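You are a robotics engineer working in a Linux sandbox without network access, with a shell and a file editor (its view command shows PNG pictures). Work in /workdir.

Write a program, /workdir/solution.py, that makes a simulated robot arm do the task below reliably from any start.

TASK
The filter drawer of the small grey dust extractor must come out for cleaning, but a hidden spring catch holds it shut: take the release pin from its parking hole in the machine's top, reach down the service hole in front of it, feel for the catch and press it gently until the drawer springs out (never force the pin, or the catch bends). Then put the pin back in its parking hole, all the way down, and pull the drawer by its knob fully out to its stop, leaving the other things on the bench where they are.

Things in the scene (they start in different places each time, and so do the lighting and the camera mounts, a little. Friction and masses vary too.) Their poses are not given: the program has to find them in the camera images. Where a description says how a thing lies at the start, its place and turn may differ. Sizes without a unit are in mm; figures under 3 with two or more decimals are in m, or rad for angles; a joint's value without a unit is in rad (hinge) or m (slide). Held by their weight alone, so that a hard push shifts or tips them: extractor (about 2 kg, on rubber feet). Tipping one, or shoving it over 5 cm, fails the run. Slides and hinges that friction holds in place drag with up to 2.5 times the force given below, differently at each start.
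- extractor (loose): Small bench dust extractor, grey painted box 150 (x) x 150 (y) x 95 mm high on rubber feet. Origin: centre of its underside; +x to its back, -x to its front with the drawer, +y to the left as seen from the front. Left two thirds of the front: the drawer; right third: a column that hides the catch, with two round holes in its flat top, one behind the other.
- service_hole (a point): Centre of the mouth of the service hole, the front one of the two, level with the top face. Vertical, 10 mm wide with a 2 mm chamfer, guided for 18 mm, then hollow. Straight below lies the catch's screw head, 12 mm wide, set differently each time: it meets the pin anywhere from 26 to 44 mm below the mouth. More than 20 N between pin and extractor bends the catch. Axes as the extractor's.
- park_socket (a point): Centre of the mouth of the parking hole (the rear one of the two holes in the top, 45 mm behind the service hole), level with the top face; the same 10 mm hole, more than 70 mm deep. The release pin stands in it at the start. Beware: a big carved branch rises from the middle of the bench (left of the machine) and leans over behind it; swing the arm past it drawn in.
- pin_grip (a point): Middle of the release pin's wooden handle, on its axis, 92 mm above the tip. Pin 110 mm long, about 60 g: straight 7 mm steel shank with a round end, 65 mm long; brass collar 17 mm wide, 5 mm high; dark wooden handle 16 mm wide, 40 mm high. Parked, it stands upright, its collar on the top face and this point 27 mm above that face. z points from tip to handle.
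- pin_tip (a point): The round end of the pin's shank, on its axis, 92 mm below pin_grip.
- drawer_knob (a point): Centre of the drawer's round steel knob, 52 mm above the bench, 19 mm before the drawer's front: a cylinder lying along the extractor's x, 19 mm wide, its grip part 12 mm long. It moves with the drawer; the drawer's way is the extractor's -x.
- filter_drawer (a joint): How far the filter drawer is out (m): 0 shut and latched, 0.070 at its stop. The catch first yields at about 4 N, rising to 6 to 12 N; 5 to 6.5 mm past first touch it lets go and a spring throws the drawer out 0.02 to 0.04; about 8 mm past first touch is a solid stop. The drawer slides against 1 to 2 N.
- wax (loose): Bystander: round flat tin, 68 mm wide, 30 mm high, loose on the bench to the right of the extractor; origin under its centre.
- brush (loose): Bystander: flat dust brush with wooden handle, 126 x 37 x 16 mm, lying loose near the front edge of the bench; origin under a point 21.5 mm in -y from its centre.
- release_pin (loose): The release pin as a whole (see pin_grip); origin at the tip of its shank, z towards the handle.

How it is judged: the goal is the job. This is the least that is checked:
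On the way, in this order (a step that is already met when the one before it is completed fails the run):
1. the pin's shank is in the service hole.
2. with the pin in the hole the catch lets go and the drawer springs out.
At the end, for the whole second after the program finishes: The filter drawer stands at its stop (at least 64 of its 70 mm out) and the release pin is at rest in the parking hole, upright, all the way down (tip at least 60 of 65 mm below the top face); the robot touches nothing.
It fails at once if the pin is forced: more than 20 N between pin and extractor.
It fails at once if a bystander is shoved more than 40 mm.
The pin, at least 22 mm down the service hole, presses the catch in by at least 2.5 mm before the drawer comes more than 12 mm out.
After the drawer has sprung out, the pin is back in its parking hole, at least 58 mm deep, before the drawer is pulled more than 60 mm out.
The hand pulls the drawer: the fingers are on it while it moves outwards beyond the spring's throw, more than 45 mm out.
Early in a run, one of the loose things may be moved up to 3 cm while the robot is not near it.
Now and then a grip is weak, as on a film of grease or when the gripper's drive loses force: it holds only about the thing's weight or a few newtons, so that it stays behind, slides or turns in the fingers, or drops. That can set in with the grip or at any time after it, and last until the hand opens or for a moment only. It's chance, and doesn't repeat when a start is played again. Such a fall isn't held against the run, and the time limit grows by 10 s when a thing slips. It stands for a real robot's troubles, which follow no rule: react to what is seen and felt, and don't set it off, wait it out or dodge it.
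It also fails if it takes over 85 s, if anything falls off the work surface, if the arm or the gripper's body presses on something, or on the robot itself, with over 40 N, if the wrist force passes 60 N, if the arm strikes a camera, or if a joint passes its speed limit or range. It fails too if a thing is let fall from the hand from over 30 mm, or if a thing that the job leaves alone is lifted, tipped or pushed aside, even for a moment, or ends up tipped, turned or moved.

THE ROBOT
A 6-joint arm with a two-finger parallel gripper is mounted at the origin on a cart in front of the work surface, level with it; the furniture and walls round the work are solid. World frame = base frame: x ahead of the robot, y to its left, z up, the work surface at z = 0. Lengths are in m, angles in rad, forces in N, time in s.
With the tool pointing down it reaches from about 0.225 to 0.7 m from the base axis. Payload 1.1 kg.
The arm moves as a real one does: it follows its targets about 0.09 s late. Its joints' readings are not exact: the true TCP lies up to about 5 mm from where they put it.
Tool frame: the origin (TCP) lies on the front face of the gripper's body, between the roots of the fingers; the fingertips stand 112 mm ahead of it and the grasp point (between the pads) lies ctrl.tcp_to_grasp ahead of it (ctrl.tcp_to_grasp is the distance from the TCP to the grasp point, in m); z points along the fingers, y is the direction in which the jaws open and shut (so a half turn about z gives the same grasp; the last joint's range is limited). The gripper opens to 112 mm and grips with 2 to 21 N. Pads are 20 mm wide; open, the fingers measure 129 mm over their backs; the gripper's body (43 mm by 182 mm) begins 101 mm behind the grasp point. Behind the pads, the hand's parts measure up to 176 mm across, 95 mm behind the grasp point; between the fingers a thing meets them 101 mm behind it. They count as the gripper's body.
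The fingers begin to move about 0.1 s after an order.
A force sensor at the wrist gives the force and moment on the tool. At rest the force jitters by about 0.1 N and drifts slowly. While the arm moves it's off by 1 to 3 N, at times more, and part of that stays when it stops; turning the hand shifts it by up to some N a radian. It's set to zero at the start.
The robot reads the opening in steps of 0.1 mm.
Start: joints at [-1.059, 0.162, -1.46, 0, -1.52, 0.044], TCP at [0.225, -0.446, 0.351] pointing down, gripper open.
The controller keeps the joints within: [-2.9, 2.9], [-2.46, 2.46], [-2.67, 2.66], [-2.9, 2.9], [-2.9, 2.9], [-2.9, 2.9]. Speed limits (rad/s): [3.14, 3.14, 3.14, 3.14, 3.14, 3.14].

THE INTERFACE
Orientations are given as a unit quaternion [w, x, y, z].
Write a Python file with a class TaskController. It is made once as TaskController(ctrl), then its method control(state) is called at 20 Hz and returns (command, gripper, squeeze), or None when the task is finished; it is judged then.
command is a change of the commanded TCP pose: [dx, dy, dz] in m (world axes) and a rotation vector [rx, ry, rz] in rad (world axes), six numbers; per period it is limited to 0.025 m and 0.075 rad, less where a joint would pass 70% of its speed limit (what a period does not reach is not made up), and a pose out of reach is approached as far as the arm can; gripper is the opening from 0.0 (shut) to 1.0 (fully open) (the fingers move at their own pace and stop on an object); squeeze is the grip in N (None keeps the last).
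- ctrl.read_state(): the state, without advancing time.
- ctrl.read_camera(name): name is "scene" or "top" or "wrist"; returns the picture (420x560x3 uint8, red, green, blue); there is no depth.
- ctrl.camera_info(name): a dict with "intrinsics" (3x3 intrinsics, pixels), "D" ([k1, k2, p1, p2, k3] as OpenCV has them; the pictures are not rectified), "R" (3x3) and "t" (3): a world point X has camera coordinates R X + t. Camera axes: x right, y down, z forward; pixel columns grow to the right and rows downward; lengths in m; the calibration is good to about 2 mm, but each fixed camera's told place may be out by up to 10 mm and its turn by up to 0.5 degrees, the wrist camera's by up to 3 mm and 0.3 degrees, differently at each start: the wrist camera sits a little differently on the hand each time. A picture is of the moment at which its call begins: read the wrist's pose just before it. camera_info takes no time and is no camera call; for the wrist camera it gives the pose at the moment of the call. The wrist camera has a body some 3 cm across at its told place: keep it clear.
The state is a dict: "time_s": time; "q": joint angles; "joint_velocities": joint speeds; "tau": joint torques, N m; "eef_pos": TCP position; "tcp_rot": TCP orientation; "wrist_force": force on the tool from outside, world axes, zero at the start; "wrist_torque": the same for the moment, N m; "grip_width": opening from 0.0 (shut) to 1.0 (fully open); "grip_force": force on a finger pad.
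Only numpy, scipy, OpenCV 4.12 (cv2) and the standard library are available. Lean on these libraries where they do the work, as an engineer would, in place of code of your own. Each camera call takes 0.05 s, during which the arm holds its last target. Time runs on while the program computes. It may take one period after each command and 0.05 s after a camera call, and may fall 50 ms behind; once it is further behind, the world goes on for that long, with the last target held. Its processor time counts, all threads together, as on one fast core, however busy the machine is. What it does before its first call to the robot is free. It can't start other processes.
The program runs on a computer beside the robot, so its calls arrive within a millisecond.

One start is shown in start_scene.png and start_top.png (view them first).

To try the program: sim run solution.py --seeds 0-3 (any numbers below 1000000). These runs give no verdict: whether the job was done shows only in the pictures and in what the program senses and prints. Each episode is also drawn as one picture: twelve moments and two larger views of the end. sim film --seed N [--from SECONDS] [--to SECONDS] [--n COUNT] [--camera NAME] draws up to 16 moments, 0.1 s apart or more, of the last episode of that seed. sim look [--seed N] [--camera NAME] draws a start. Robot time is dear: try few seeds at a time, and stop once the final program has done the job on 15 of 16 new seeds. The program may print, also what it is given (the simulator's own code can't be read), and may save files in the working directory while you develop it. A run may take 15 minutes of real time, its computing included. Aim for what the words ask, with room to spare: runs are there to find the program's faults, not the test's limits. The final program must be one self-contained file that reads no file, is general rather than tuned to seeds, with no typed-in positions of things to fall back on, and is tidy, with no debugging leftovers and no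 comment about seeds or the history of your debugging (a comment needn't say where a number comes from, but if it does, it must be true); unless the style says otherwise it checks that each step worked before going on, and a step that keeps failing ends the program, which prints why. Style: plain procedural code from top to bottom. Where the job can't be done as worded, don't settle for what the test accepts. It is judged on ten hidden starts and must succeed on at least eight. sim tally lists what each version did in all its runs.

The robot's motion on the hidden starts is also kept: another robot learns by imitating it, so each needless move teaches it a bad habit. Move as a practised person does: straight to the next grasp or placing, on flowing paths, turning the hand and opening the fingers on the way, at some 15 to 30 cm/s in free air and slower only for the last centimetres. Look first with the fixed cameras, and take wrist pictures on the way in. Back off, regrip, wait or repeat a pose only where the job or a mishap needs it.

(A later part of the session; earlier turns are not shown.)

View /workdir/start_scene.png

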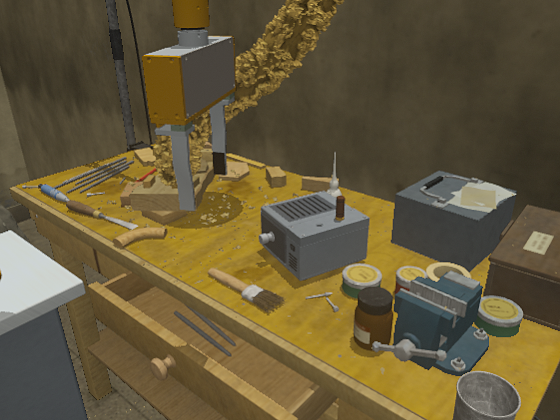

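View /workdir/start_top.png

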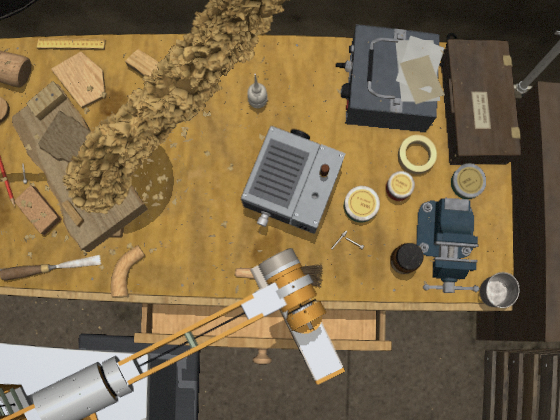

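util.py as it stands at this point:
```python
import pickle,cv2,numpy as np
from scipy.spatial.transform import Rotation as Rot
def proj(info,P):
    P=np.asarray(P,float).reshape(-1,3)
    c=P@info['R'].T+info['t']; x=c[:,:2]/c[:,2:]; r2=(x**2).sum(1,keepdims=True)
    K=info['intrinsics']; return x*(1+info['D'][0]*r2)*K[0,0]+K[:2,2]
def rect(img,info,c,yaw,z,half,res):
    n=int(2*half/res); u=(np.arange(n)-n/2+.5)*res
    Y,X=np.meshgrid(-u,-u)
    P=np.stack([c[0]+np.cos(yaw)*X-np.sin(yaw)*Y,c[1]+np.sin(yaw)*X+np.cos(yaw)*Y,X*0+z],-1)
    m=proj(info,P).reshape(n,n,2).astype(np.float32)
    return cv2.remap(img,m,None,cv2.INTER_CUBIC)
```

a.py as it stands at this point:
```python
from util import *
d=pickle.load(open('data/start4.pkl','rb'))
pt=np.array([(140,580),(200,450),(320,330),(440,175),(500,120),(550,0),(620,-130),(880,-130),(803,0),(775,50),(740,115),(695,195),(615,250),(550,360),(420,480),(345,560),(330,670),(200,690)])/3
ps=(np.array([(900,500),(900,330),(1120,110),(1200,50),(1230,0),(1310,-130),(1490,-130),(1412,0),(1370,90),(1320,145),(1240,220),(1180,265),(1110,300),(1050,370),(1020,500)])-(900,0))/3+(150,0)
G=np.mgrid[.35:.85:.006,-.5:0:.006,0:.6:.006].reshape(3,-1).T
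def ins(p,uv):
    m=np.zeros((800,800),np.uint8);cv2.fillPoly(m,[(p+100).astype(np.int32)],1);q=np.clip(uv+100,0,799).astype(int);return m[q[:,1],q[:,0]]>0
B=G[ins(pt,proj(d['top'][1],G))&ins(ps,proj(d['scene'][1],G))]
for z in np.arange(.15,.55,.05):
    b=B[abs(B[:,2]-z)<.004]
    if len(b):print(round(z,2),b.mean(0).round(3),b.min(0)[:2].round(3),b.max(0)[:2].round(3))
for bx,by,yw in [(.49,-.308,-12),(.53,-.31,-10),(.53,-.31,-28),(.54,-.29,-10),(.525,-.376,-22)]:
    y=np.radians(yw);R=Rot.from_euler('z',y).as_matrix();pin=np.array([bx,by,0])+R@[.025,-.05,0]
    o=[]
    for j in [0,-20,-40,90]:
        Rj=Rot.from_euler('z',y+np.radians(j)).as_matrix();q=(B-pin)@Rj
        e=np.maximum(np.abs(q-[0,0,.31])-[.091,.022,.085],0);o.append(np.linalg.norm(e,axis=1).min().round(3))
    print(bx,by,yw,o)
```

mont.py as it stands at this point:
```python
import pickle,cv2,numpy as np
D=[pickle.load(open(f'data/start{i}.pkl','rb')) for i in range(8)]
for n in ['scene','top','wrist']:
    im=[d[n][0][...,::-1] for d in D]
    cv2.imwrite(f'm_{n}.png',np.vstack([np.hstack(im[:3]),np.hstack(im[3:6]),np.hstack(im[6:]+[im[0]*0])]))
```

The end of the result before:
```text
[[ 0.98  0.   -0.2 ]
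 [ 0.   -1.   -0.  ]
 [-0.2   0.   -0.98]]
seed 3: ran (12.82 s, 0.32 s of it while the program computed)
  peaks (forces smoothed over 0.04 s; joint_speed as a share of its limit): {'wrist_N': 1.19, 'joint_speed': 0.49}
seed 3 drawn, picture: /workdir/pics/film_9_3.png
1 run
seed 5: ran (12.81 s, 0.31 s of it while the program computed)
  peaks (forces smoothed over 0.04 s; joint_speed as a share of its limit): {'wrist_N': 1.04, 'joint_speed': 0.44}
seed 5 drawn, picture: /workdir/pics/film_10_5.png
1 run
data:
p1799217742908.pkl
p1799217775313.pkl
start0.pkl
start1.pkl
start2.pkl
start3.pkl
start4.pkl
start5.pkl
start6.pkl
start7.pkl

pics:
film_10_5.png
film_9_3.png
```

```bash
cd /workdir; set -- data/p1*; mv $1 data/p3.pkl; mv $2 data/p5.pkl; cat > a.py <<'E'
from util import *
np.set_printoptions(precision=2,suppress=True,linewidth=200)
log,pics,box=pickle.load(open('data/p3.pkl','rb'))
im=[p[3][...,::-1] for p in pics[2:]]
cv2.imwrite('a.png',np.vstack([np.hstack(im[i:i+3]) for i in (0,3,6)]))
log,pics,box=pickle.load(open('data/p5.pkl','rb'))
for k,(st,p,q) in enumerate(log):
  if k%3==0: print(round(st['time_s'],2),st['q'],(st['eef_pos']-p)*1e3,np.degrees((Rot.from_quat(st['tcp_rot'],scalar_first=True)*Rot.from_quat(q).inv()).as_rotvec()),st['wrist_force'],round(st['grip_width'],3))
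E
python3 a.py
```

View /workdir/a.png

View /workdir/pics/film_9_3.png

```text
0.0 [-1.06  0.16 -1.47  0.   -1.52  0.04] [-0.02  0.    0.  ] [-0.    0.    0.01] [0. 0. 0.] 1.0
0.56 [-1.06  0.16 -1.47  0.   -1.52  0.04] [-1.27  0.25  0.28] [-0.09  0.02  0.47] [ 0.03 -0.05 -0.04] 1.0
0.71 [-1.06  0.16 -1.46  0.   -1.52  0.06] [-5.53  0.54  3.  ] [-0.55  0.07  1.63] [ 0.38 -0.22  0.25] 1.0
0.86 [-1.05  0.17 -1.45  0.01 -1.53  0.1 ] [-10.25   0.87   5.2 ] [-0.93  0.21  3.34] [ 0.88  0.33 -0.74] 1.0
1.01 [-1.04  0.2  -1.43  0.02 -1.54  0.18] [-14.53   1.37   6.2 ] [-1.35  0.29  5.14] [-1.87  1.31  1.92] 1.0
1.16 [-1.03  0.23 -1.39  0.03 -1.55  0.3 ] [-18.19   1.4    7.06] [-1.84  0.3   6.76] [-0.5   0.25  1.96] 1.0
1.31 [-1.01  0.27 -1.35  0.06 -1.56  0.45] [-21.18   1.8    7.68] [-2.08  0.4   7.97] [-0.82  1.87 -0.46] 1.0
1.46 [-0.99  0.32 -1.3   0.09 -1.58  0.63] [-22.77   1.98   7.98] [-2.19  0.48  8.63] [ 2.27 -1.25  0.17] 1.0
1.61 [-0.97  0.37 -1.25  0.13 -1.58  0.82] [-22.78   1.91   7.93] [-2.16  0.55  8.66] [ 1.59  1.34 -1.28] 1.0
1.76 [-0.95  0.41 -1.2   0.16 -1.59  1.01] [-21.19   1.6    7.53] [-1.97  0.61  7.83] [-0.48 -2.07  1.7 ] 1.0
1.91 [-0.94  0.46 -1.15  0.19 -1.58  1.18] [-18.13   1.39   6.83] [-1.6   0.67  6.57] [ 1.9  -0.85  0.42] 1.0
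2.06 [-0.92  0.49 -1.11  0.22 -1.58  1.32] [-13.23   1.43   5.92] [-1.22  0.64  5.1 ] [ 2.62 -1.04  1.32] 1.0
2.21 [-0.91  0.52 -1.08  0.24 -1.57  1.43] [-7.22  1.96  4.93] [-0.81  0.57  3.49] [0.89 0.29 0.67] 1.0
2.36 [-0.9   0.53 -1.06  0.25 -1.56  1.5 ] [-3.11  1.13  4.01] [-0.44  0.53  1.77] [ 0.12 -1.3   0.38] 1.0
2.51 [-0.9   0.54 -1.06  0.25 -1.56  1.53] [-0.08  0.22  3.41] [-0.2   0.45  0.56] [ 1.43 -1.24  0.52] 1.0
2.66 [-0.9   0.54 -1.05  0.25 -1.56  1.54] [ 0.78 -0.61  3.17] [-0.15  0.44  0.12] [ 1.29 -1.26  0.18] 1.0
2.81 [-0.9   0.54 -1.05  0.25 -1.56  1.54] [ 0.73 -0.96  3.09] [-0.2   0.49  0.1 ] [ 1.12 -1.34  0.37] 1.0
2.96 [-0.9   0.54 -1.05  0.25 -1.56  1.54] [ 0.56 -1.23  3.02] [-0.19  0.47  0.07] [ 1.55 -1.    0.17] 1.0
3.16 [-0.9   0.54 -1.05  0.25 -1.56  1.54] [-2.58 -0.45  3.72] [-0.17  0.44  0.03] [ 1.16 -1.64  0.46] 1.0
3.31 [-0.9   0.55 -1.03  0.25 -1.57  1.54] [-13.95   2.79   6.42] [ 0.05  0.58 -0.02] [-0.35 -0.07  1.72] 0.87
3.46 [-0.89  0.6  -0.98  0.25 -1.57  1.56] [-21.64   3.1    7.83] [-0.02  0.51 -0.29] [-1.21 -1.37 -0.05] 0.692
3.61 [-0.88  0.66 -0.9   0.25 -1.58  1.57] [-17.84   1.71   6.55] [-0.11  0.44 -0.28] [ 0.16 -0.17  0.44] 0.512
3.76 [-0.86  0.71 -0.84  0.25 -1.6   1.59] [-6.57 -1.29  3.49] [-0.22  0.34 -0.15] [ 1.47 -2.05 -0.09] 0.406
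3.91 [-0.86  0.72 -0.81  0.26 -1.6   1.6 ] [ 0.69 -1.08  2.39] [0.01 0.18 0.05] [ 1.35 -0.87 -0.07] 0.401
4.06 [-0.86  0.72 -0.81  0.25 -1.6   1.6 ] [-0.02 -2.09  3.03] [-0.22  0.4   0.02] [ 1.46 -1.14  0.8 ] 0.401
4.21 [-0.86  0.72 -0.81  0.25 -1.6   1.6 ] [-0.38 -2.33  3.01] [-0.21  0.43 -0.01] [ 1.32 -1.41  0.41] 0.401
4.51 [-0.86  0.72 -0.81  0.25 -1.6   1.6 ] [-0.09 -2.01  4.49] [-0.17  0.39  0.01] [ 0.94 -0.95  0.49] 0.401
4.66 [-0.86  0.72 -0.81  0.26 -1.6   1.6 ] [ 0.44 -1.98 10.92] [-0.24  0.31  0.03] [ 1.8  -1.1   0.82] 0.401
4.81 [-0.86  0.72 -0.83  0.26 -1.58  1.59] [ 0.83 -2.14 13.32] [-0.3   0.25  0.02] [ 0.29 -0.94 -0.46] 0.401
4.96 [-0.86  0.72 -0.85  0.26 -1.56  1.59] [ 0.51 -1.71 11.19] [-0.21  0.33  0.04] [ 0.38 -0.32 -0.06] 0.401
5.11 [-0.86  0.72 -0.87  0.26 -1.55  1.58] [ 0.37 -1.51  6.02] [-0.15  0.37  0.05] [ 1.59 -0.22  0.08] 0.401
5.26 [-0.86  0.73 -0.88  0.26 -1.54  1.58] [ 0.35 -1.5   3.31] [-0.15  0.38  0.05] [ 1.44 -1.21  0.43] 0.401
5.41 [-0.86  0.73 -0.88  0.26 -1.54  1.58] [ 0.38 -1.54  3.24] [-0.16  0.37  0.05] [ 1.51 -1.08  0.51] 0.401
5.56 [-0.86  0.73 -0.88  0.26 -1.54  1.58] [ 0.38 -1.53  3.21] [-0.16  0.37  0.05] [ 1.56 -1.25  0.46] 0.401
5.76 [-0.86  0.73 -0.88  0.26 -1.54  1.58] [ 2.37 -2.28  3.03] [-0.14  0.37  0.06] [ 1.31 -1.34  0.46] 0.401
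5.91 [-0.86  0.72 -0.89  0.26 -1.53  1.58] [ 9.83 -4.06 -0.59] [0.08 0.57 0.18] [ 0.92 -1.19  0.62] 0.27
6.06 [-0.86  0.69 -0.94  0.26 -1.52  1.56] [15.32 -4.64  0.26] [0.22 0.33 0.23] [ 1.96 -1.57  0.49] 0.149
6.21 [-0.87  0.65 -1.    0.26 -1.5   1.55] [12.21 -4.64  0.83] [0.02 0.51 0.22] [ 1.09 -1.39  0.19] 0.14
6.36 [-0.88  0.62 -1.05  0.26 -1.49  1.54] [ 3.98 -3.11  1.27] [0.06 0.55 0.07] [ 1.78 -1.06 -0.28] 0.14
6.51 [-0.89  0.61 -1.06  0.26 -1.49  1.53] [-0.85 -2.32  2.08] [ 0.06  0.53 -0.05] [ 1.97 -1.25 -0.08] 0.14
6.66 [-0.89  0.6  -1.06  0.26 -1.48  1.53] [ 0.45 -2.12  2.51] [-0.2   0.33 -0.01] [ 1.81 -1.33  0.32] 0.14
6.81 [-0.89  0.6  -1.06  0.26 -1.48  1.53] [ 0.91 -1.49  2.76] [-0.19  0.34  0.07] [ 1.24 -1.28  0.39] 0.14
7.01 [-0.89  0.6  -1.06  0.26 -1.48  1.53] [ 1.22 -1.27  3.  ] [-0.1   0.37 -0.03] [ 1.2  -1.09  0.08] 0.14
7.16 [-0.89  0.6  -1.07  0.26 -1.48  1.53] [ 1.72 -2.08  3.23] [ 0.29  0.41 -0.78] [ 0.76 -1.31  0.26] 0.27
7.31 [-0.88  0.6  -1.08  0.25 -1.48  1.51] [ 2.28 -4.3   3.55] [ 0.77  0.5  -2.11] [ 0.65 -1.32  0.04] 0.448
7.46 [-0.88  0.58 -1.1   0.24 -1.46  1.46] [ 2.67 -7.25  4.01] [ 1.41  0.57 -3.81] [ 1.8  -2.09  0.45] 0.497
7.61 [-0.88  0.55 -1.14  0.23 -1.44  1.38] [ 3.69 -9.86  4.53] [ 2.13  0.6  -5.58] [ 1.34 -2.3   0.02] 0.5
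7.76 [-0.87  0.52 -1.2   0.21 -1.4   1.28] [  5.78 -11.31   5.06] [ 2.84  0.57 -7.16] [ 1.63 -0.1  -0.15] 0.5
7.91 [-0.86  0.47 -1.27  0.19 -1.35  1.14] [  6.12 -12.09   5.5 ] [ 3.63  0.86 -8.49] [ 2.52 -0.92  0.33] 0.5
8.06 [-0.85  0.42 -1.35  0.16 -1.29  0.98] [  7.2  -13.37   5.86] [ 4.    0.85 -9.56] [2.13 0.43 0.28] 0.5
8.21 [-0.84  0.35 -1.44  0.14 -1.22  0.8 ] [  7.81 -14.06   6.12] [  4.23   0.81 -10.2 ] [ 0.52 -0.14 -0.33] 0.5
8.36 [-0.83  0.29 -1.54  0.13 -1.15  0.6 ] [  8.13 -14.03   6.24] [  4.29   0.74 -10.37] [1.53 0.44 0.02] 0.5
8.51 [-0.82  0.23 -1.63  0.12 -1.07  0.4 ] [  8.45 -13.     6.21] [  4.17   0.65 -10.  ] [-0.93  0.38 -0.2 ] 0.5
8.66 [-0.81  0.16 -1.71  0.13 -1.    0.2 ] [  8.83 -10.95   6.05] [ 3.8   0.59 -8.94] [ 0.54  0.83 -0.5 ] 0.5
8.81 [-0.81  0.11 -1.78  0.15 -0.95 -0.  ] [ 7.62 -9.59  5.75] [ 3.27  0.49 -7.63] [-0.15  1.2  -0.48] 0.5
8.96 [-0.82  0.06 -1.84  0.17 -0.9  -0.18] [ 6.99 -7.03  5.35] [ 2.67  0.35 -6.05] [-0.92  0.95  0.66] 0.5
9.11 [-0.82  0.03 -1.89  0.2  -0.87 -0.34] [ 5.57 -4.88  4.91] [ 2.    0.2  -4.41] [-2.    0.93  0.17] 0.5
9.26 [-0.82  0.   -1.92  0.23 -0.85 -0.46] [ 4.06 -2.75  4.45] [ 1.31  0.05 -2.75] [-1.62 -0.33 -0.77] 0.5
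9.41 [-0.83 -0.02 -1.94  0.24 -0.84 -0.53] [ 2.68 -0.82  4.05] [ 0.68 -0.07 -1.24] [-1.51  0.   -1.57] 0.5
9.56 [-0.83 -0.02 -1.95  0.25 -0.83 -0.57] [1.64 0.1  3.76] [ 0.13 -0.2  -0.21] [-1.28 -0.54 -0.57] 0.5
9.71 [-0.83 -0.03 -1.96  0.25 -0.83 -0.59] [ 0.86 -0.33  3.37] [-0.17 -0.27  0.13] [-0.94 -0.09 -0.6 ] 0.5
9.86 [-0.83 -0.03 -1.96  0.25 -0.82 -0.59] [ 0.51 -0.95  3.34] [-0.25 -0.31  0.08] [-1.15 -0.2  -0.56] 0.5
10.01 [-0.83 -0.03 -1.96  0.25 -0.82 -0.59] [ 0.36 -1.27  3.39] [-0.28 -0.33  0.03] [-1.25 -0.36 -0.89] 0.5
10.21 [-0.83 -0.03 -1.96  0.25 -0.82 -0.59] [ 0.07 -1.37  4.38] [-0.29 -0.35 -0.03] [-1.19 -0.38 -0.94] 0.5
10.36 [-0.83 -0.02 -1.96  0.25 -0.82 -0.59] [-1.9  -1.09 13.11] [-0.41 -0.41 -0.11] [-1.72 -0.14 -0.3 ] 0.5
10.51 [-0.83 -0.   -1.97  0.26 -0.79 -0.59] [-4.35 -0.99 20.95] [-0.4  -0.39 -0.2 ] [-2.3  -0.1  -0.22] 0.5
10.66 [-0.83  0.03 -1.98  0.27 -0.74 -0.6 ] [-4.71 -0.96 20.09] [-0.29 -0.31 -0.23] [-1.59  0.19 -1.42] 0.5
10.81 [-0.82  0.07 -1.99  0.28 -0.7  -0.62] [-2.87 -1.34 11.4 ] [-0.22 -0.25 -0.2 ] [-0.44  0.41 -1.96] 0.5
10.96 [-0.82  0.08 -1.99  0.29 -0.68 -0.62] [-0.67 -1.71  3.75] [-0.22 -0.25 -0.13] [-1.19  0.02 -0.62] 0.5
11.11 [-0.82  0.08 -1.99  0.29 -0.68 -0.62] [ 0.1  -1.69  3.05] [-0.28 -0.3  -0.08] [-1.25 -0.16 -0.82] 0.5
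11.26 [-0.82  0.08 -1.99  0.29 -0.68 -0.62] [ 0.29 -1.55  3.08] [-0.28 -0.31 -0.05] [-1.28 -0.28 -0.85] 0.5
```

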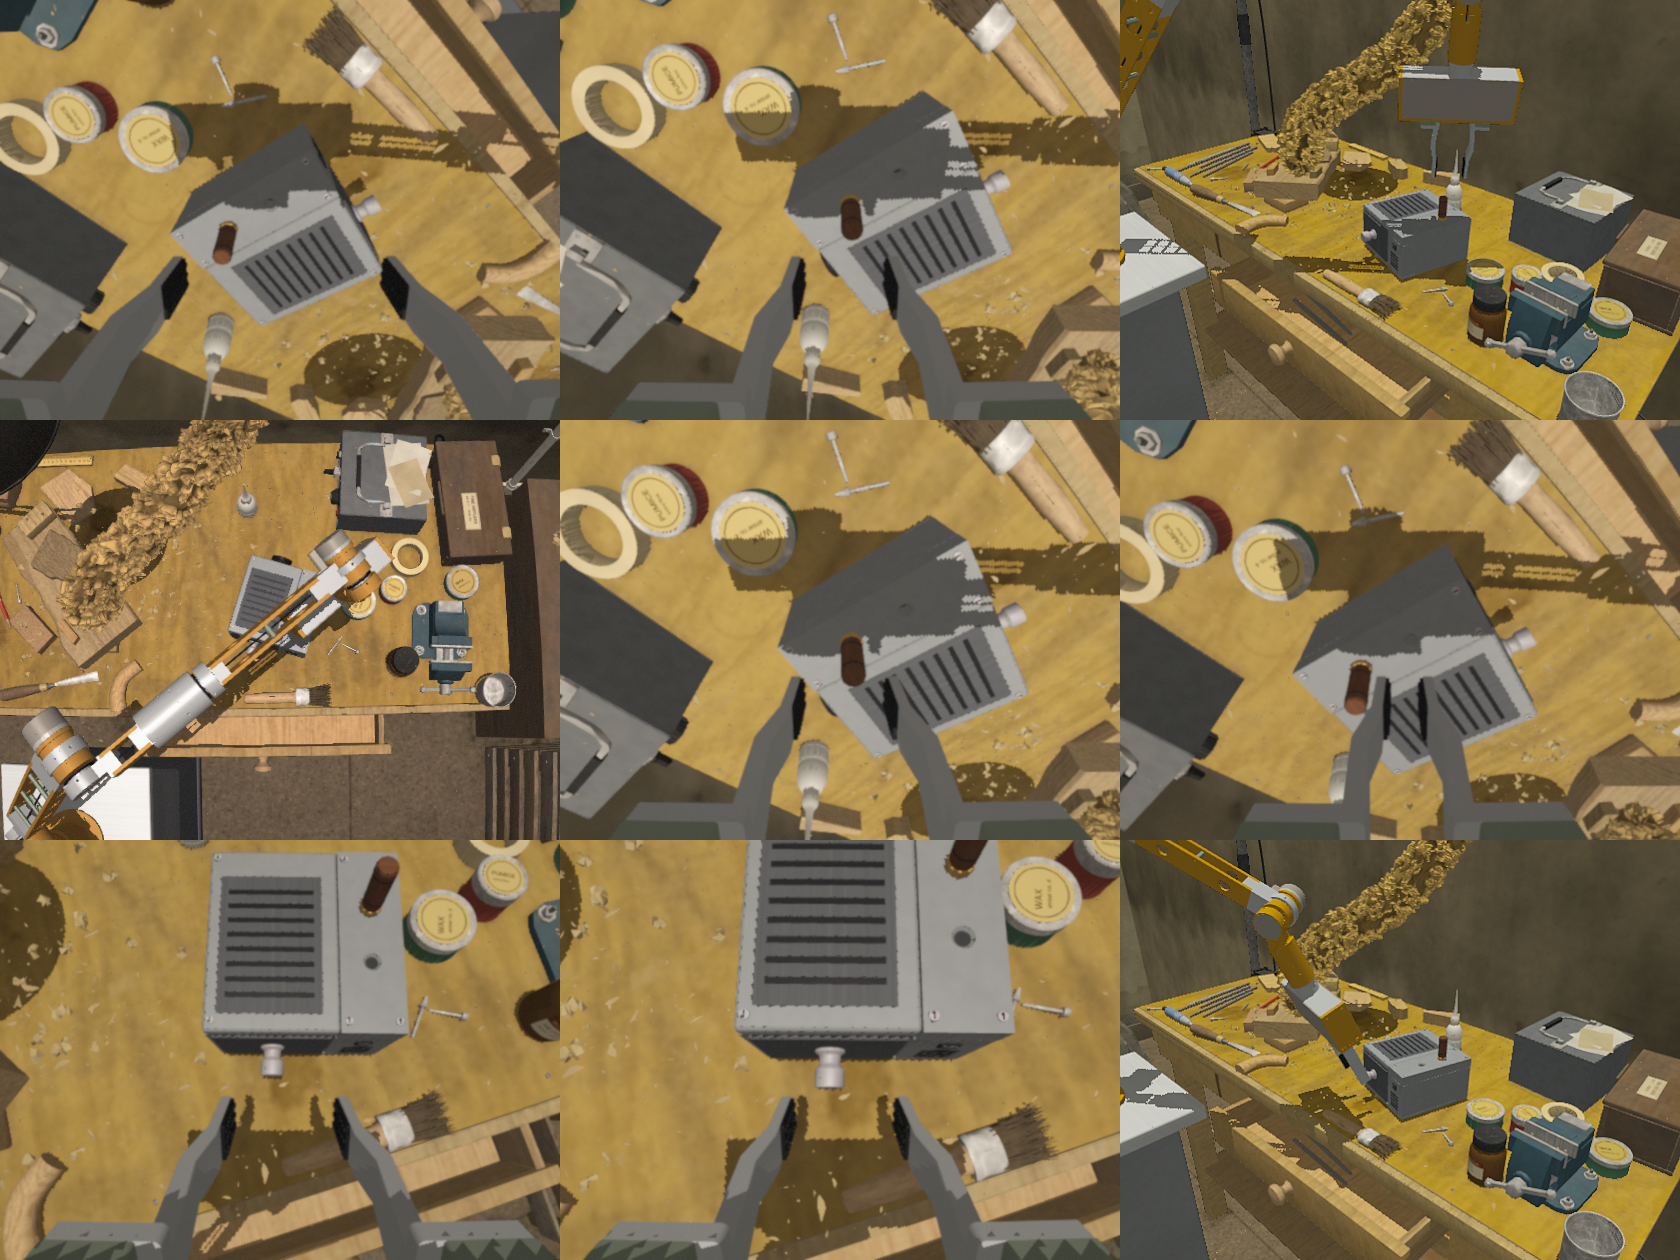

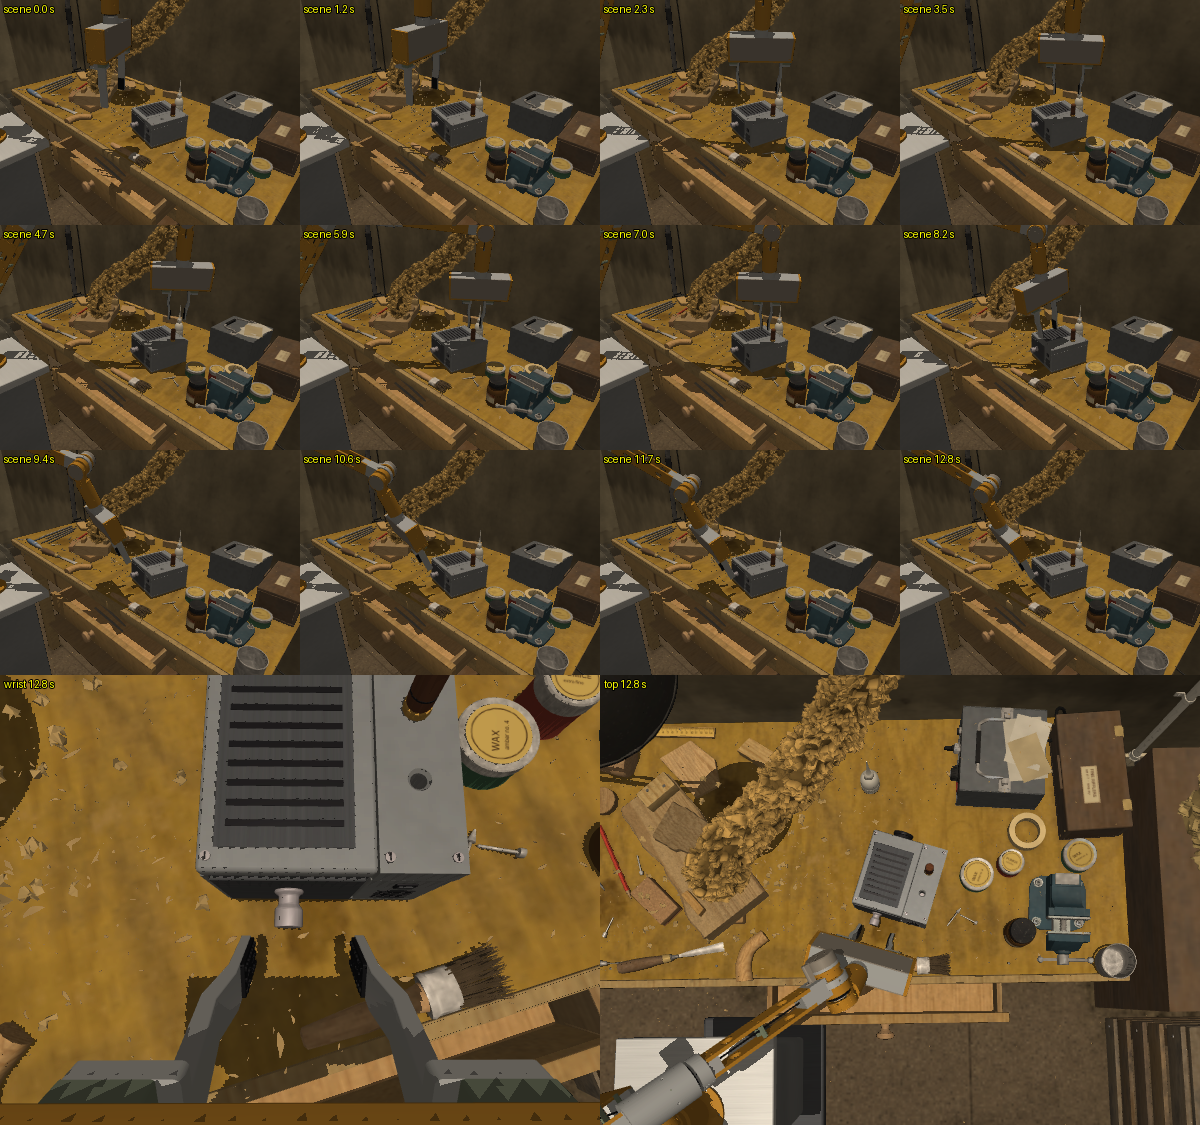

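```bash
cd /workdir; cat > vis.py <<'E'
from util import *
from scipy.optimize import least_squares
from scipy.ndimage import gaussian_filter1d
TOP=.095
def to_world(box,pts):
    return Rot.from_euler('z',box[3]).apply(pts)+box[:3]
def sample(img,cam,P):
    m=proj(cam,P).reshape(*P.shape[:-1],2).astype(np.float32)
    return cv2.remap(img,m,None,cv2.INTER_LINEAR,borderMode=cv2.BORDER_REPLICATE)
def marks(m):
    L=[]
    def add(a,b,n,name,z=0):
        k=max(int(np.linalg.norm(np.subtract(a,b))/5),2)
        for p in np.linspace(a,b,k): L.append((p[0]*1e-3,p[1]*1e-3,z,n[0],n[1],0,name))
    x0,x1,y0,y1=m['g']
    add((x0,y0+3),(x0,y1-3),(-1,0),0);add((x1,y0+3),(x1,y1-3),(1,0),1)
    add((x0+3,y0),(x1-3,y0),(0,-1),2);add((x0+3,y1),(x1-3,y1),(0,1),3)
    for i in range(8):
        x=m['s0']+12*i
        add((x-m['w'],0),(x-m['w'],54),(-1,0),10+2*i);add((x+m['w'],0),(x+m['w'],54),(1,0),11+2*i)
    add((-75,-70),(-75,70),(1,0),4);add((-70,-75),(70,-75),(0,1),5);add((75,-70),(75,70),(-1,0),6);add((-70,75),(70,75),(0,-1),7)
    L=np.array(L);return L[:,:3],L[:,3:6],L[:,6]
def fit(img,cam,box,M,reaches=(.004,.0025,.0025)):
    P,N,name=M
    g=np.log(cv2.cvtColor(img,cv2.COLOR_RGB2GRAY).astype(np.float32)+10)
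    for r in reaches:
        s=np.arange(-r,r+1e-6,.00025)
        W=to_world(box,(P[:,None]+N[:,None]*s[:,None]).reshape(-1,3)).reshape(len(P),-1,3)
        d=gaussian_filter1d(sample(g,cam,W),2.5,axis=1,order=1)
        k=d.argmax(1);ok=(k>0)&(k<len(s)-1)&(d.max(1)>.012)
        i=np.flatnonzero(ok);k=k[i];a,b,c=d[i,k-1],d[i,k],d[i,k+1]
        off=s[k]+.00025*.5*(a-c)/(a-2*b+c-1e-9)
        Q=to_world(box,P[i]+N[i]*off[:,None]);C=-cam['R'].T@cam['t'];ray=Q-C
        def res(b):
            X=C+ray*((b[2]-C[2])/ray[:,2:]);X=Rot.from_euler('z',-b[3]).apply(X-b[:3])
            return ((X-P[i])*N[i]).sum(1)
        box=least_squares(res,box,loss='cauchy',f_scale=.0004,x_scale=[1,1,1,20],max_nfev=15).x
    return box,res(box),name[i]
E
cat > a.py <<'E'
from vis import *
np.set_printoptions(precision=2,suppress=True,linewidth=200)
for i in range(8):
    c=pickle.load(open(f'data/start{i}.pkl','rb'))['top'][1];print(i,-c['R'].T@c['t']*1e3)
M=marks(dict(g=(-60,50,-11,65),s0=-47,w=1.5))
out=[]
for s in (3,5):
  log,pics,(b,yaw)=pickle.load(open(f'data/p{s}.pkl','rb'))
  box=np.r_[b[:2],TOP,yaw];print(box*1e3)
  for n,st,cam,im in pics[2:]:
    if n!='wrist':continue
    best=max((fit(im,cam,box+[dx,dy,0,0],M,(.005,.004,.0025,.0025)) for dx in(-.008,0,.008) for dy in (-.008,0,.008)),key=lambda r:(abs(r[1])<.0006).sum())
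    box,r,nm=best
    print(box[:3]*1e3,np.degrees(box[3]).round(2),(abs(r)<.0006).sum(),np.array([np.median(r[nm==k])*1e3 if (nm==k).any() else np.nan for k in [0,1,2,3,4,5,6,7,10,11,24,25]]))
    out.append(rect(im,cam,box[:2],box[3],box[2],.1,.0005)[...,::-1])
cv2.imwrite('a.png',np.vstack([np.hstack(out[i:i+4]) for i in (0,4,8)]))
E
python3 a.py
```

View /workdir/a.png

```text
0 [ 232.08 -405.39 1398.81]
1 [ 231.47 -424.18 1418.56]
2 [ 216.69 -424.01 1424.49]
3 [ 226.91 -414.57 1391.15]
4 [ 229.92 -416.94 1386.  ]
5 [ 205.59 -417.48 1417.19]
6 [ 211.6  -435.21 1420.94]
7 [ 227.22 -407.76 1388.91]
[ 456.46 -423.39   95.   -300.17]
[ 455.03 -419.3   100.18] -17.74 215 [0.97 0.55 1.16 0.03 0.01 0.38  nan 0.89 0.08 0.22 0.24 0.05]
[ 454.82 -420.09  101.02] -17.93 181 [ 0.77  0.35  0.39  0.63  0.31  1.45  1.31  0.41 -0.    0.42  0.42 -0.16]
[ 454.74 -420.53  101.3 ] -17.85 168 [ 0.72  0.21  0.24  0.69  0.32  1.69  1.47  1.11 -0.06  0.49  0.5  -0.32]
[ 455.52 -418.69   99.54] -17.83 161 [ 1.27  0.66  1.24 -0.01  0.39  0.22  0.05   nan  0.23  0.13  0.11  0.1 ]
[ 453.3  -420.15  101.36] -17.79 197 [ 1.08  0.44 -0.11  1.2   0.    1.59   nan  1.19  0.07  0.64  0.37  0.  ]
[ 454.37 -418.9   100.29] -17.86 200 [1.08  nan 1.6  0.1  0.02 0.38  nan 1.87 0.19 0.59 0.37 0.34]
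[ 492.67 -428.88   95.   -384.6 ]
[ 492.49 -431.33   96.51] -22.35 241 [ 0.78  0.56  1.05 -0.06  0.12  0.21  1.42  1.4   0.17  0.13  0.05  0.17]
[ 492.94 -430.52   96.7 ] -22.22 195 [ 0.72  0.55  1.28 -0.03  0.97  0.11  1.03 -1.38  0.17  0.14  0.06  0.19]
[ 493.07 -430.41   96.52] -22.29 179 [ 0.8   0.7   1.28 -0.07  1.24  0.11  1.3    nan  0.2   0.13  0.03  0.19]
[ 493.12 -430.84   96.19] -22.24 167 [0.87 0.75 1.31 0.02 0.64 0.08 1.12  nan 0.24 0.05 0.11 0.3 ]
[ 494.46 -434.1   100.55] -22.28 223 [ 0.66  0.54  0.06  0.81 -0.01  1.55 -0.54  1.4  -0.01  0.58  0.42 -0.05]
[ 484.61 -430.59   98.24] -22.05 186 [  nan   nan -0.12  1.7   0.07  1.6    nan  0.22  0.81   nan  0.07  0.56]
```

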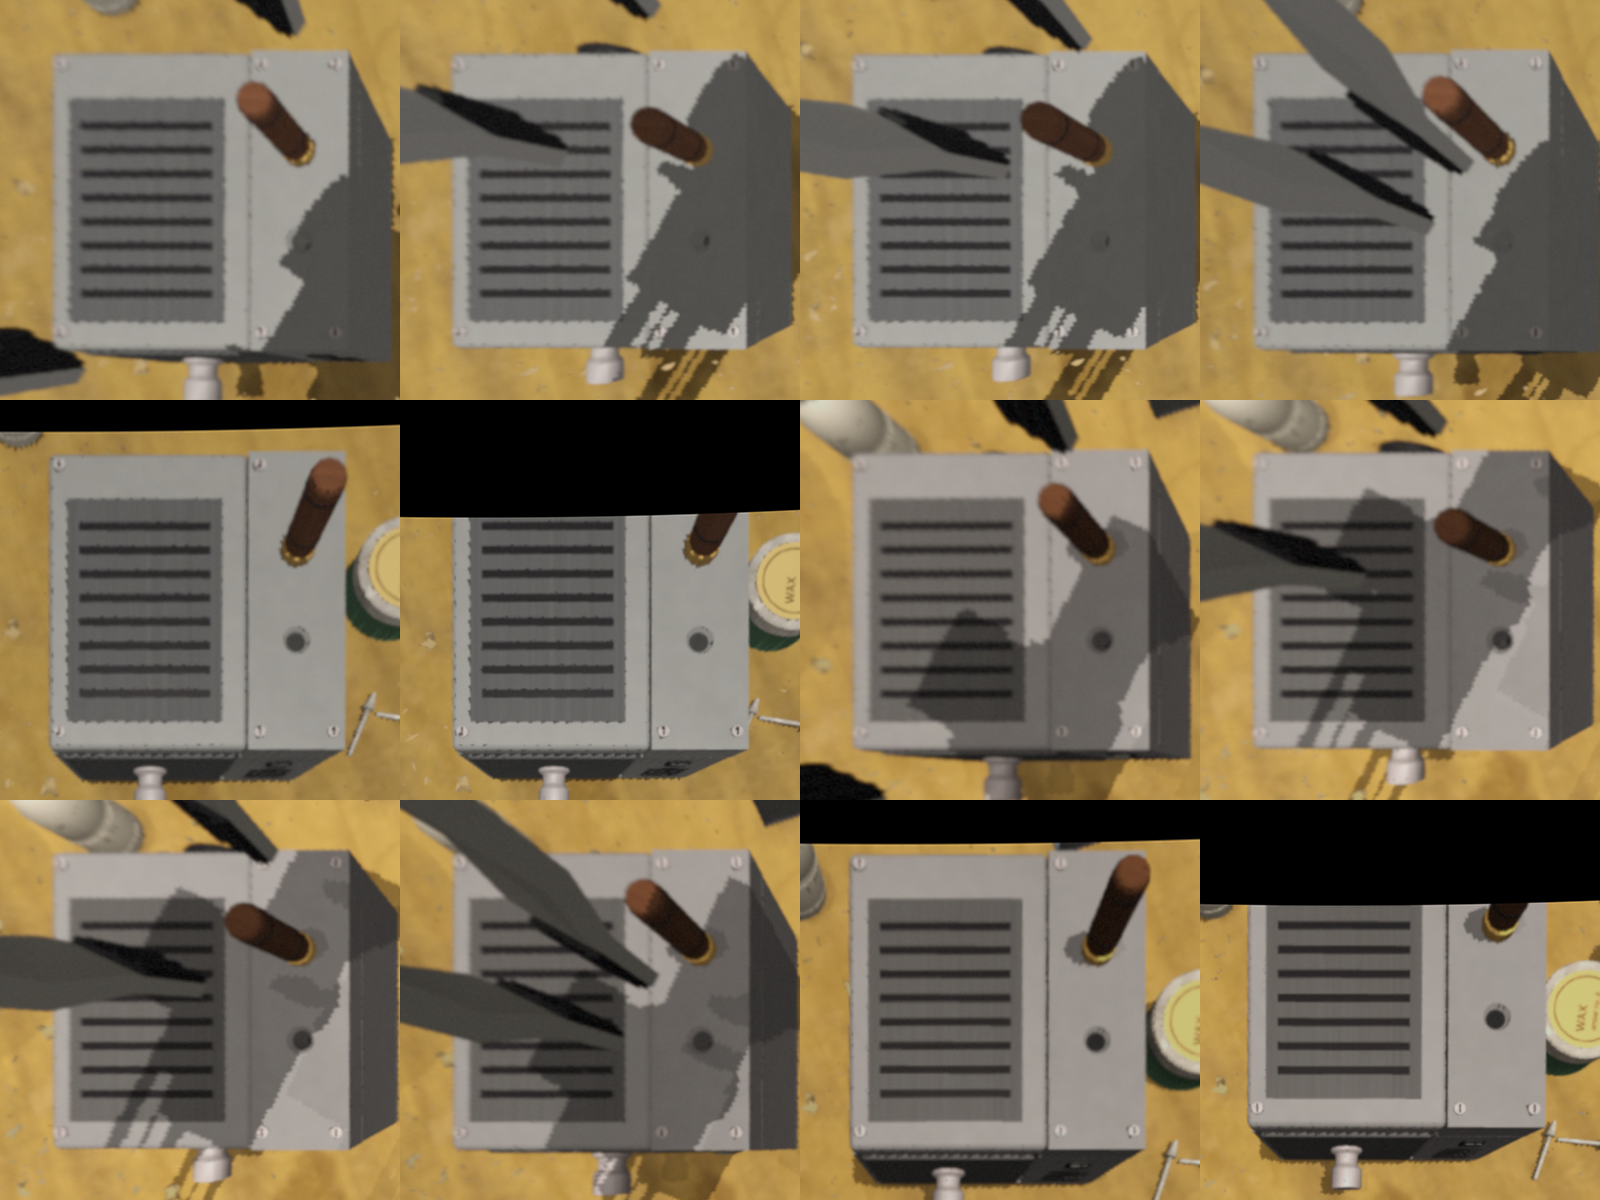

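```bash
cd /workdir; cat > ba.py <<'E'
from vis import *
import sys,glob
np.set_printoptions(precision=2,suppress=True,linewidth=200)
names='gx0 gx1 gy0 gy1 zg s0 pitch w sy0 sy1 zs hx hy hr bev'.split()
m0=np.array([-61,51,-12,66,.5,-47,12,1.7,-6,60,.8,-20,-50,7,73.5])
def model(m):
    gx0,gx1,gy0,gy1,zg,s0,pitch,w,sy0,sy1,zs,hx,hy,hr,bev=m;L=[]
    def add(a,b,n,k,name,z=0):
        for p in np.linspace(a,b,k): L.append((p[0]*1e-3,p[1]*1e-3,z*1e-3,n[0],n[1],0,name))
    add((gx0,-8),(gx0,62),(-1,0),20,0,zg);add((gx1,-8),(gx1,62),(1,0),20,1,zg)
    add((-57,gy0),(47,gy0),(0,-1),25,2,zg);add((-57,gy1),(47,gy1),(0,1),25,3,zg)
    for i in range(8):
        x=s0+pitch*i
        add((x-w,0),(x-w,54),(-1,0),8,4,zs);add((x+w,0),(x+w,54),(1,0),8,5,zs)
        add((x,sy0),(x,sy0),(0,-1),1,6,zs);add((x,sy1),(x,sy1),(0,1),1,7,zs)
    add((-75,-71),(-75,-29),(1,0),20,8);add((-70,-75),(70,-75),(0,1),30,9);add((75,-71),(75,-29),(-1,0),20,10)
    for a in np.arange(0,6.28,.3):
        n=np.array([np.cos(a),np.sin(a)]);p=np.array([hx,hy])+hr*n;add(p,p,n,1,11)
    L=np.array(L);return L[:,:3],L[:,3:6],L[:,6]
def edges(img,cam,box,M,r=.002):
    P,N,name=M;g=img[...,2].astype(np.float32)
    s=np.arange(-r-.001,r+.001+1e-6,.00025)
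    W=to_world(box,(P[:,None]+N[:,None]*s[:,None]).reshape(-1,3)).reshape(len(P),-1,3)
    v=sample(g,cam,W);d=gaussian_filter1d(v,2.,axis=1,order=1)/(v.mean(1,keepdims=True)+10)
    k=d.argmax(1);i=np.flatnonzero((k>3)&(k<len(s)-4)&(d.max(1)>.012));k=k[i];a,b,c=d[i,k-1],d[i,k],d[i,k+1]
    off=s[k]+.00025*.5*(a-c)/(a-2*b+c-1e-9);C=-cam['R'].T@cam['t']
    return i,C,to_world(box,P[i]+N[i]*off[:,None])-C
def bundle(V,m=m0):
  for it in range(3):
    M=model(m);E=[edges(im,cam,b,M) for im,cam,b in V]
    def res(x):
        P,N,nm=model(x[:len(m)]);o=[]
        for (i,C,ray),b in zip(E,x[len(m):].reshape(-1,4)):
            b=b*[1e-3,1e-3,1e-3,.01]
            X=C+ray*((b[2]+P[i,2:]-C[2])/ray[:,2:]);X=Rot.from_euler('z',-b[3]).apply(X-b[:3]);o.append(((X-P[i])*N[i]).sum(1)*1e3)
        return np.concatenate(o+[(x[:len(m)]-m0)*.01])
    x=least_squares(res,np.r_[m,np.ravel([b/[1e-3,1e-3,1e-3,.01] for _,_,b in V])],loss='cauchy',f_scale=.3,max_nfev=25)
    m=x.x[:len(m)];V=[(im,cam,b*[1e-3,1e-3,1e-3,.01]) for (im,cam,_),b in zip(V,x.x[len(m):].reshape(-1,4))]
    print(dict(zip(names,m.round(2).tolist())),np.median(abs(x.fun)))
  return m,V
if __name__=='__main__':
  M=marks(dict(g=(-61,51,-12,66),s0=-47,w=1.7));V=[]
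  for s in (3,5):
    log,pics,(b,yaw)=pickle.load(open(f'data/p{s}.pkl','rb'))
    box=np.r_[b[:2],TOP,yaw]
    for n,st,cam,im in pics[2:-3]:
      if n!='wrist':continue
      box=max((fit(im,cam,box+[dx,dy,0,0],M,(.005,.004,.0025,.0025)) for dx in(-.005,0,.005) for dy in (-.005,0,.005)),key=lambda r:(abs(r[1])<.0006).sum())[0]
      V.append((im,cam,box))
  m,V=bundle(V)
  for v in V: print(v[2][:3]*1e3,np.degrees(v[2][3]))
  cv2.imwrite('a.png',np.hstack([rect(V[k][0],V[k][1],V[k][2][:2],V[k][2][3],V[k][2][2],.1,.00025)[...,::-1] for k in (4,9)]))
E
python3 ba.py
```

View /workdir/a.png

```text
{'gx0': -60.75, 'gx1': 50.73, 'gy0': -13.01, 'gy1': 64.32, 'zg': 0.05, 's0': -46.8, 'pitch': 11.95, 'w': 1.84, 'sy0': -6.93, 'sy1': 58.34, 'zs': 0.16, 'hx': -20.27, 'hy': -50.84, 'hr': 5.64, 'bev': 73.5} 0.10206224559391325
{'gx0': -60.75, 'gx1': 50.66, 'gy0': -13.05, 'gy1': 64.24, 'zg': 0.14, 's0': -46.81, 'pitch': 11.95, 'w': 1.84, 'sy0': -7.0, 'sy1': 58.24, 'zs': 0.28, 'hx': -20.43, 'hy': -51.56, 'hr': 4.92, 'bev': 73.5} 0.10556791892592926
{'gx0': -60.76, 'gx1': 50.65, 'gy0': -13.06, 'gy1': 64.24, 'zg': 0.15, 's0': -46.81, 'pitch': 11.95, 'w': 1.83, 'sy0': -7.0, 'sy1': 58.24, 'zs': 0.28, 'hx': -20.43, 'hy': -51.55, 'hr': 4.92, 'bev': 73.5} 0.10523903612411067
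[ 454.77 -418.8   100.78] -17.820771430387406
[ 455.45 -418.25  100.48] -17.880130691579325
[ 455.45 -418.34  100.35] -17.88050059816347
[ 455.07 -418.66  100.42] -17.803723050589316
[ 454.07 -418.27  100.82] -17.81657907146467
[ 492.3  -430.98   97.22] -22.260106924558503
[ 492.88 -430.36   97.29] -22.250357711247467
[ 493.01 -430.4    97.19] -22.231274705669534
[ 492.75 -430.84   97.02] -22.217110069856375
[ 495.38 -432.53   99.99] -22.20363188810584
```

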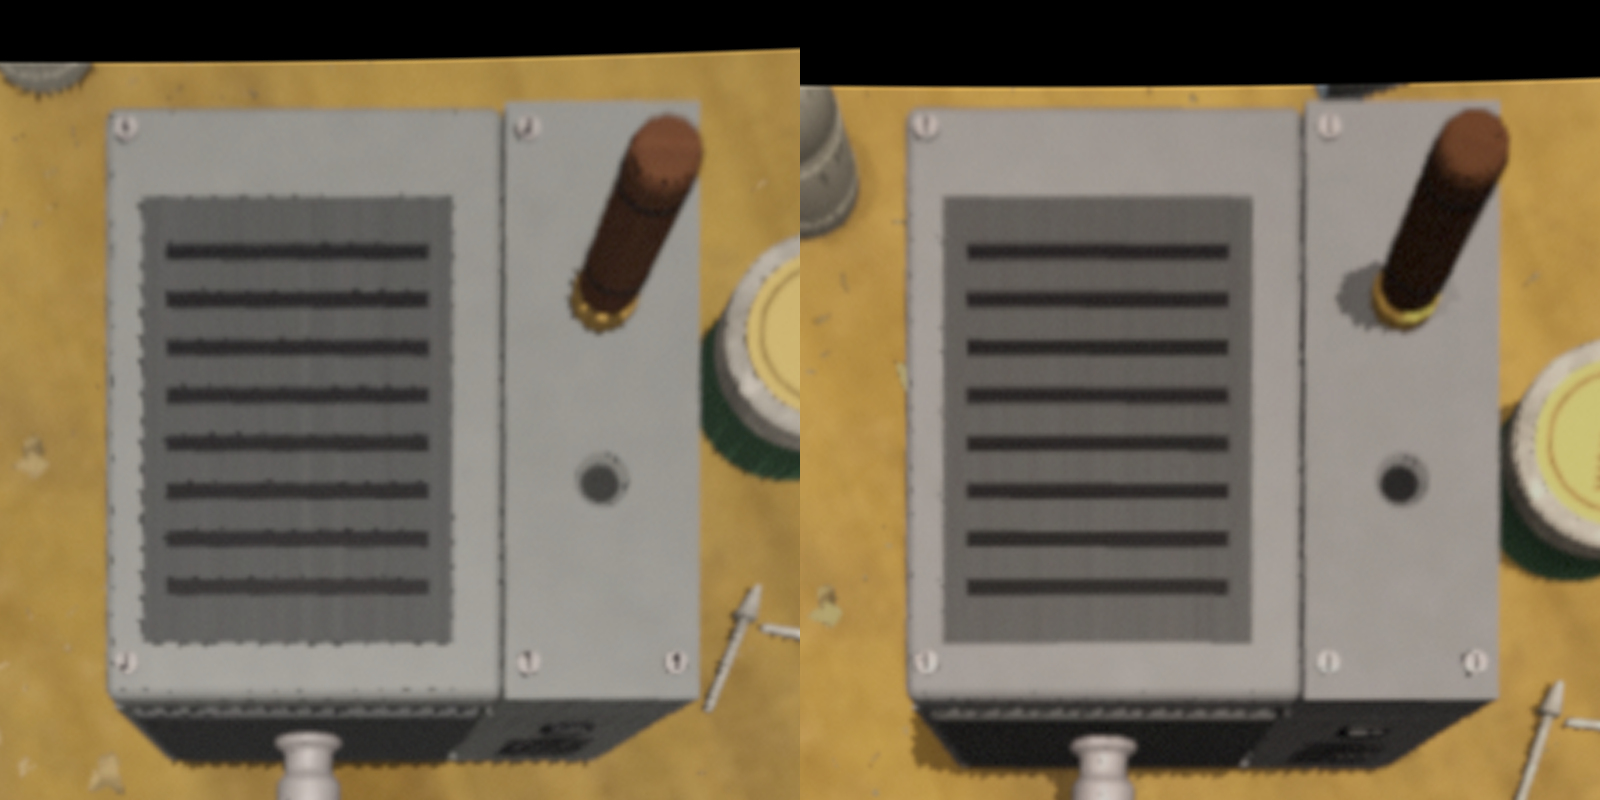

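```bash
cd /workdir; cat > a.py <<'E'
from util import *
out=[]
for i in (0,3,4,5):
    d=pickle.load(open(f'data/start{i}.pkl','rb'));im,cam=d['wrist'];st=d['st'];R=Rot.from_quat(st['tcp_rot'],scalar_first=True)
    big=cv2.resize(im[...,::-1],None,fx=6,fy=6,interpolation=cv2.INTER_CUBIC);big=(255*(big/255.)**.6).astype(np.uint8)
    for s in (-1,1):
        P=np.array([[-10,56*s,90],[10,56*s,90],[10,56*s,112],[-10,56*s,112]])*1e-3
        cv2.polylines(big,[np.round((proj(cam,R.apply(P)+st['eef_pos'])+.5)*6-.5).astype(np.int32)],True,(0,0,255))
    out.append(np.hstack([big[245*6:345*6,140*6:205*6],big[245*6:345*6,365*6:430*6]]))
cv2.imwrite('a.png',np.vstack([np.hstack(out[:2]),np.hstack(out[2:])]))
E
python3 a.py
```

View /workdir/a.png

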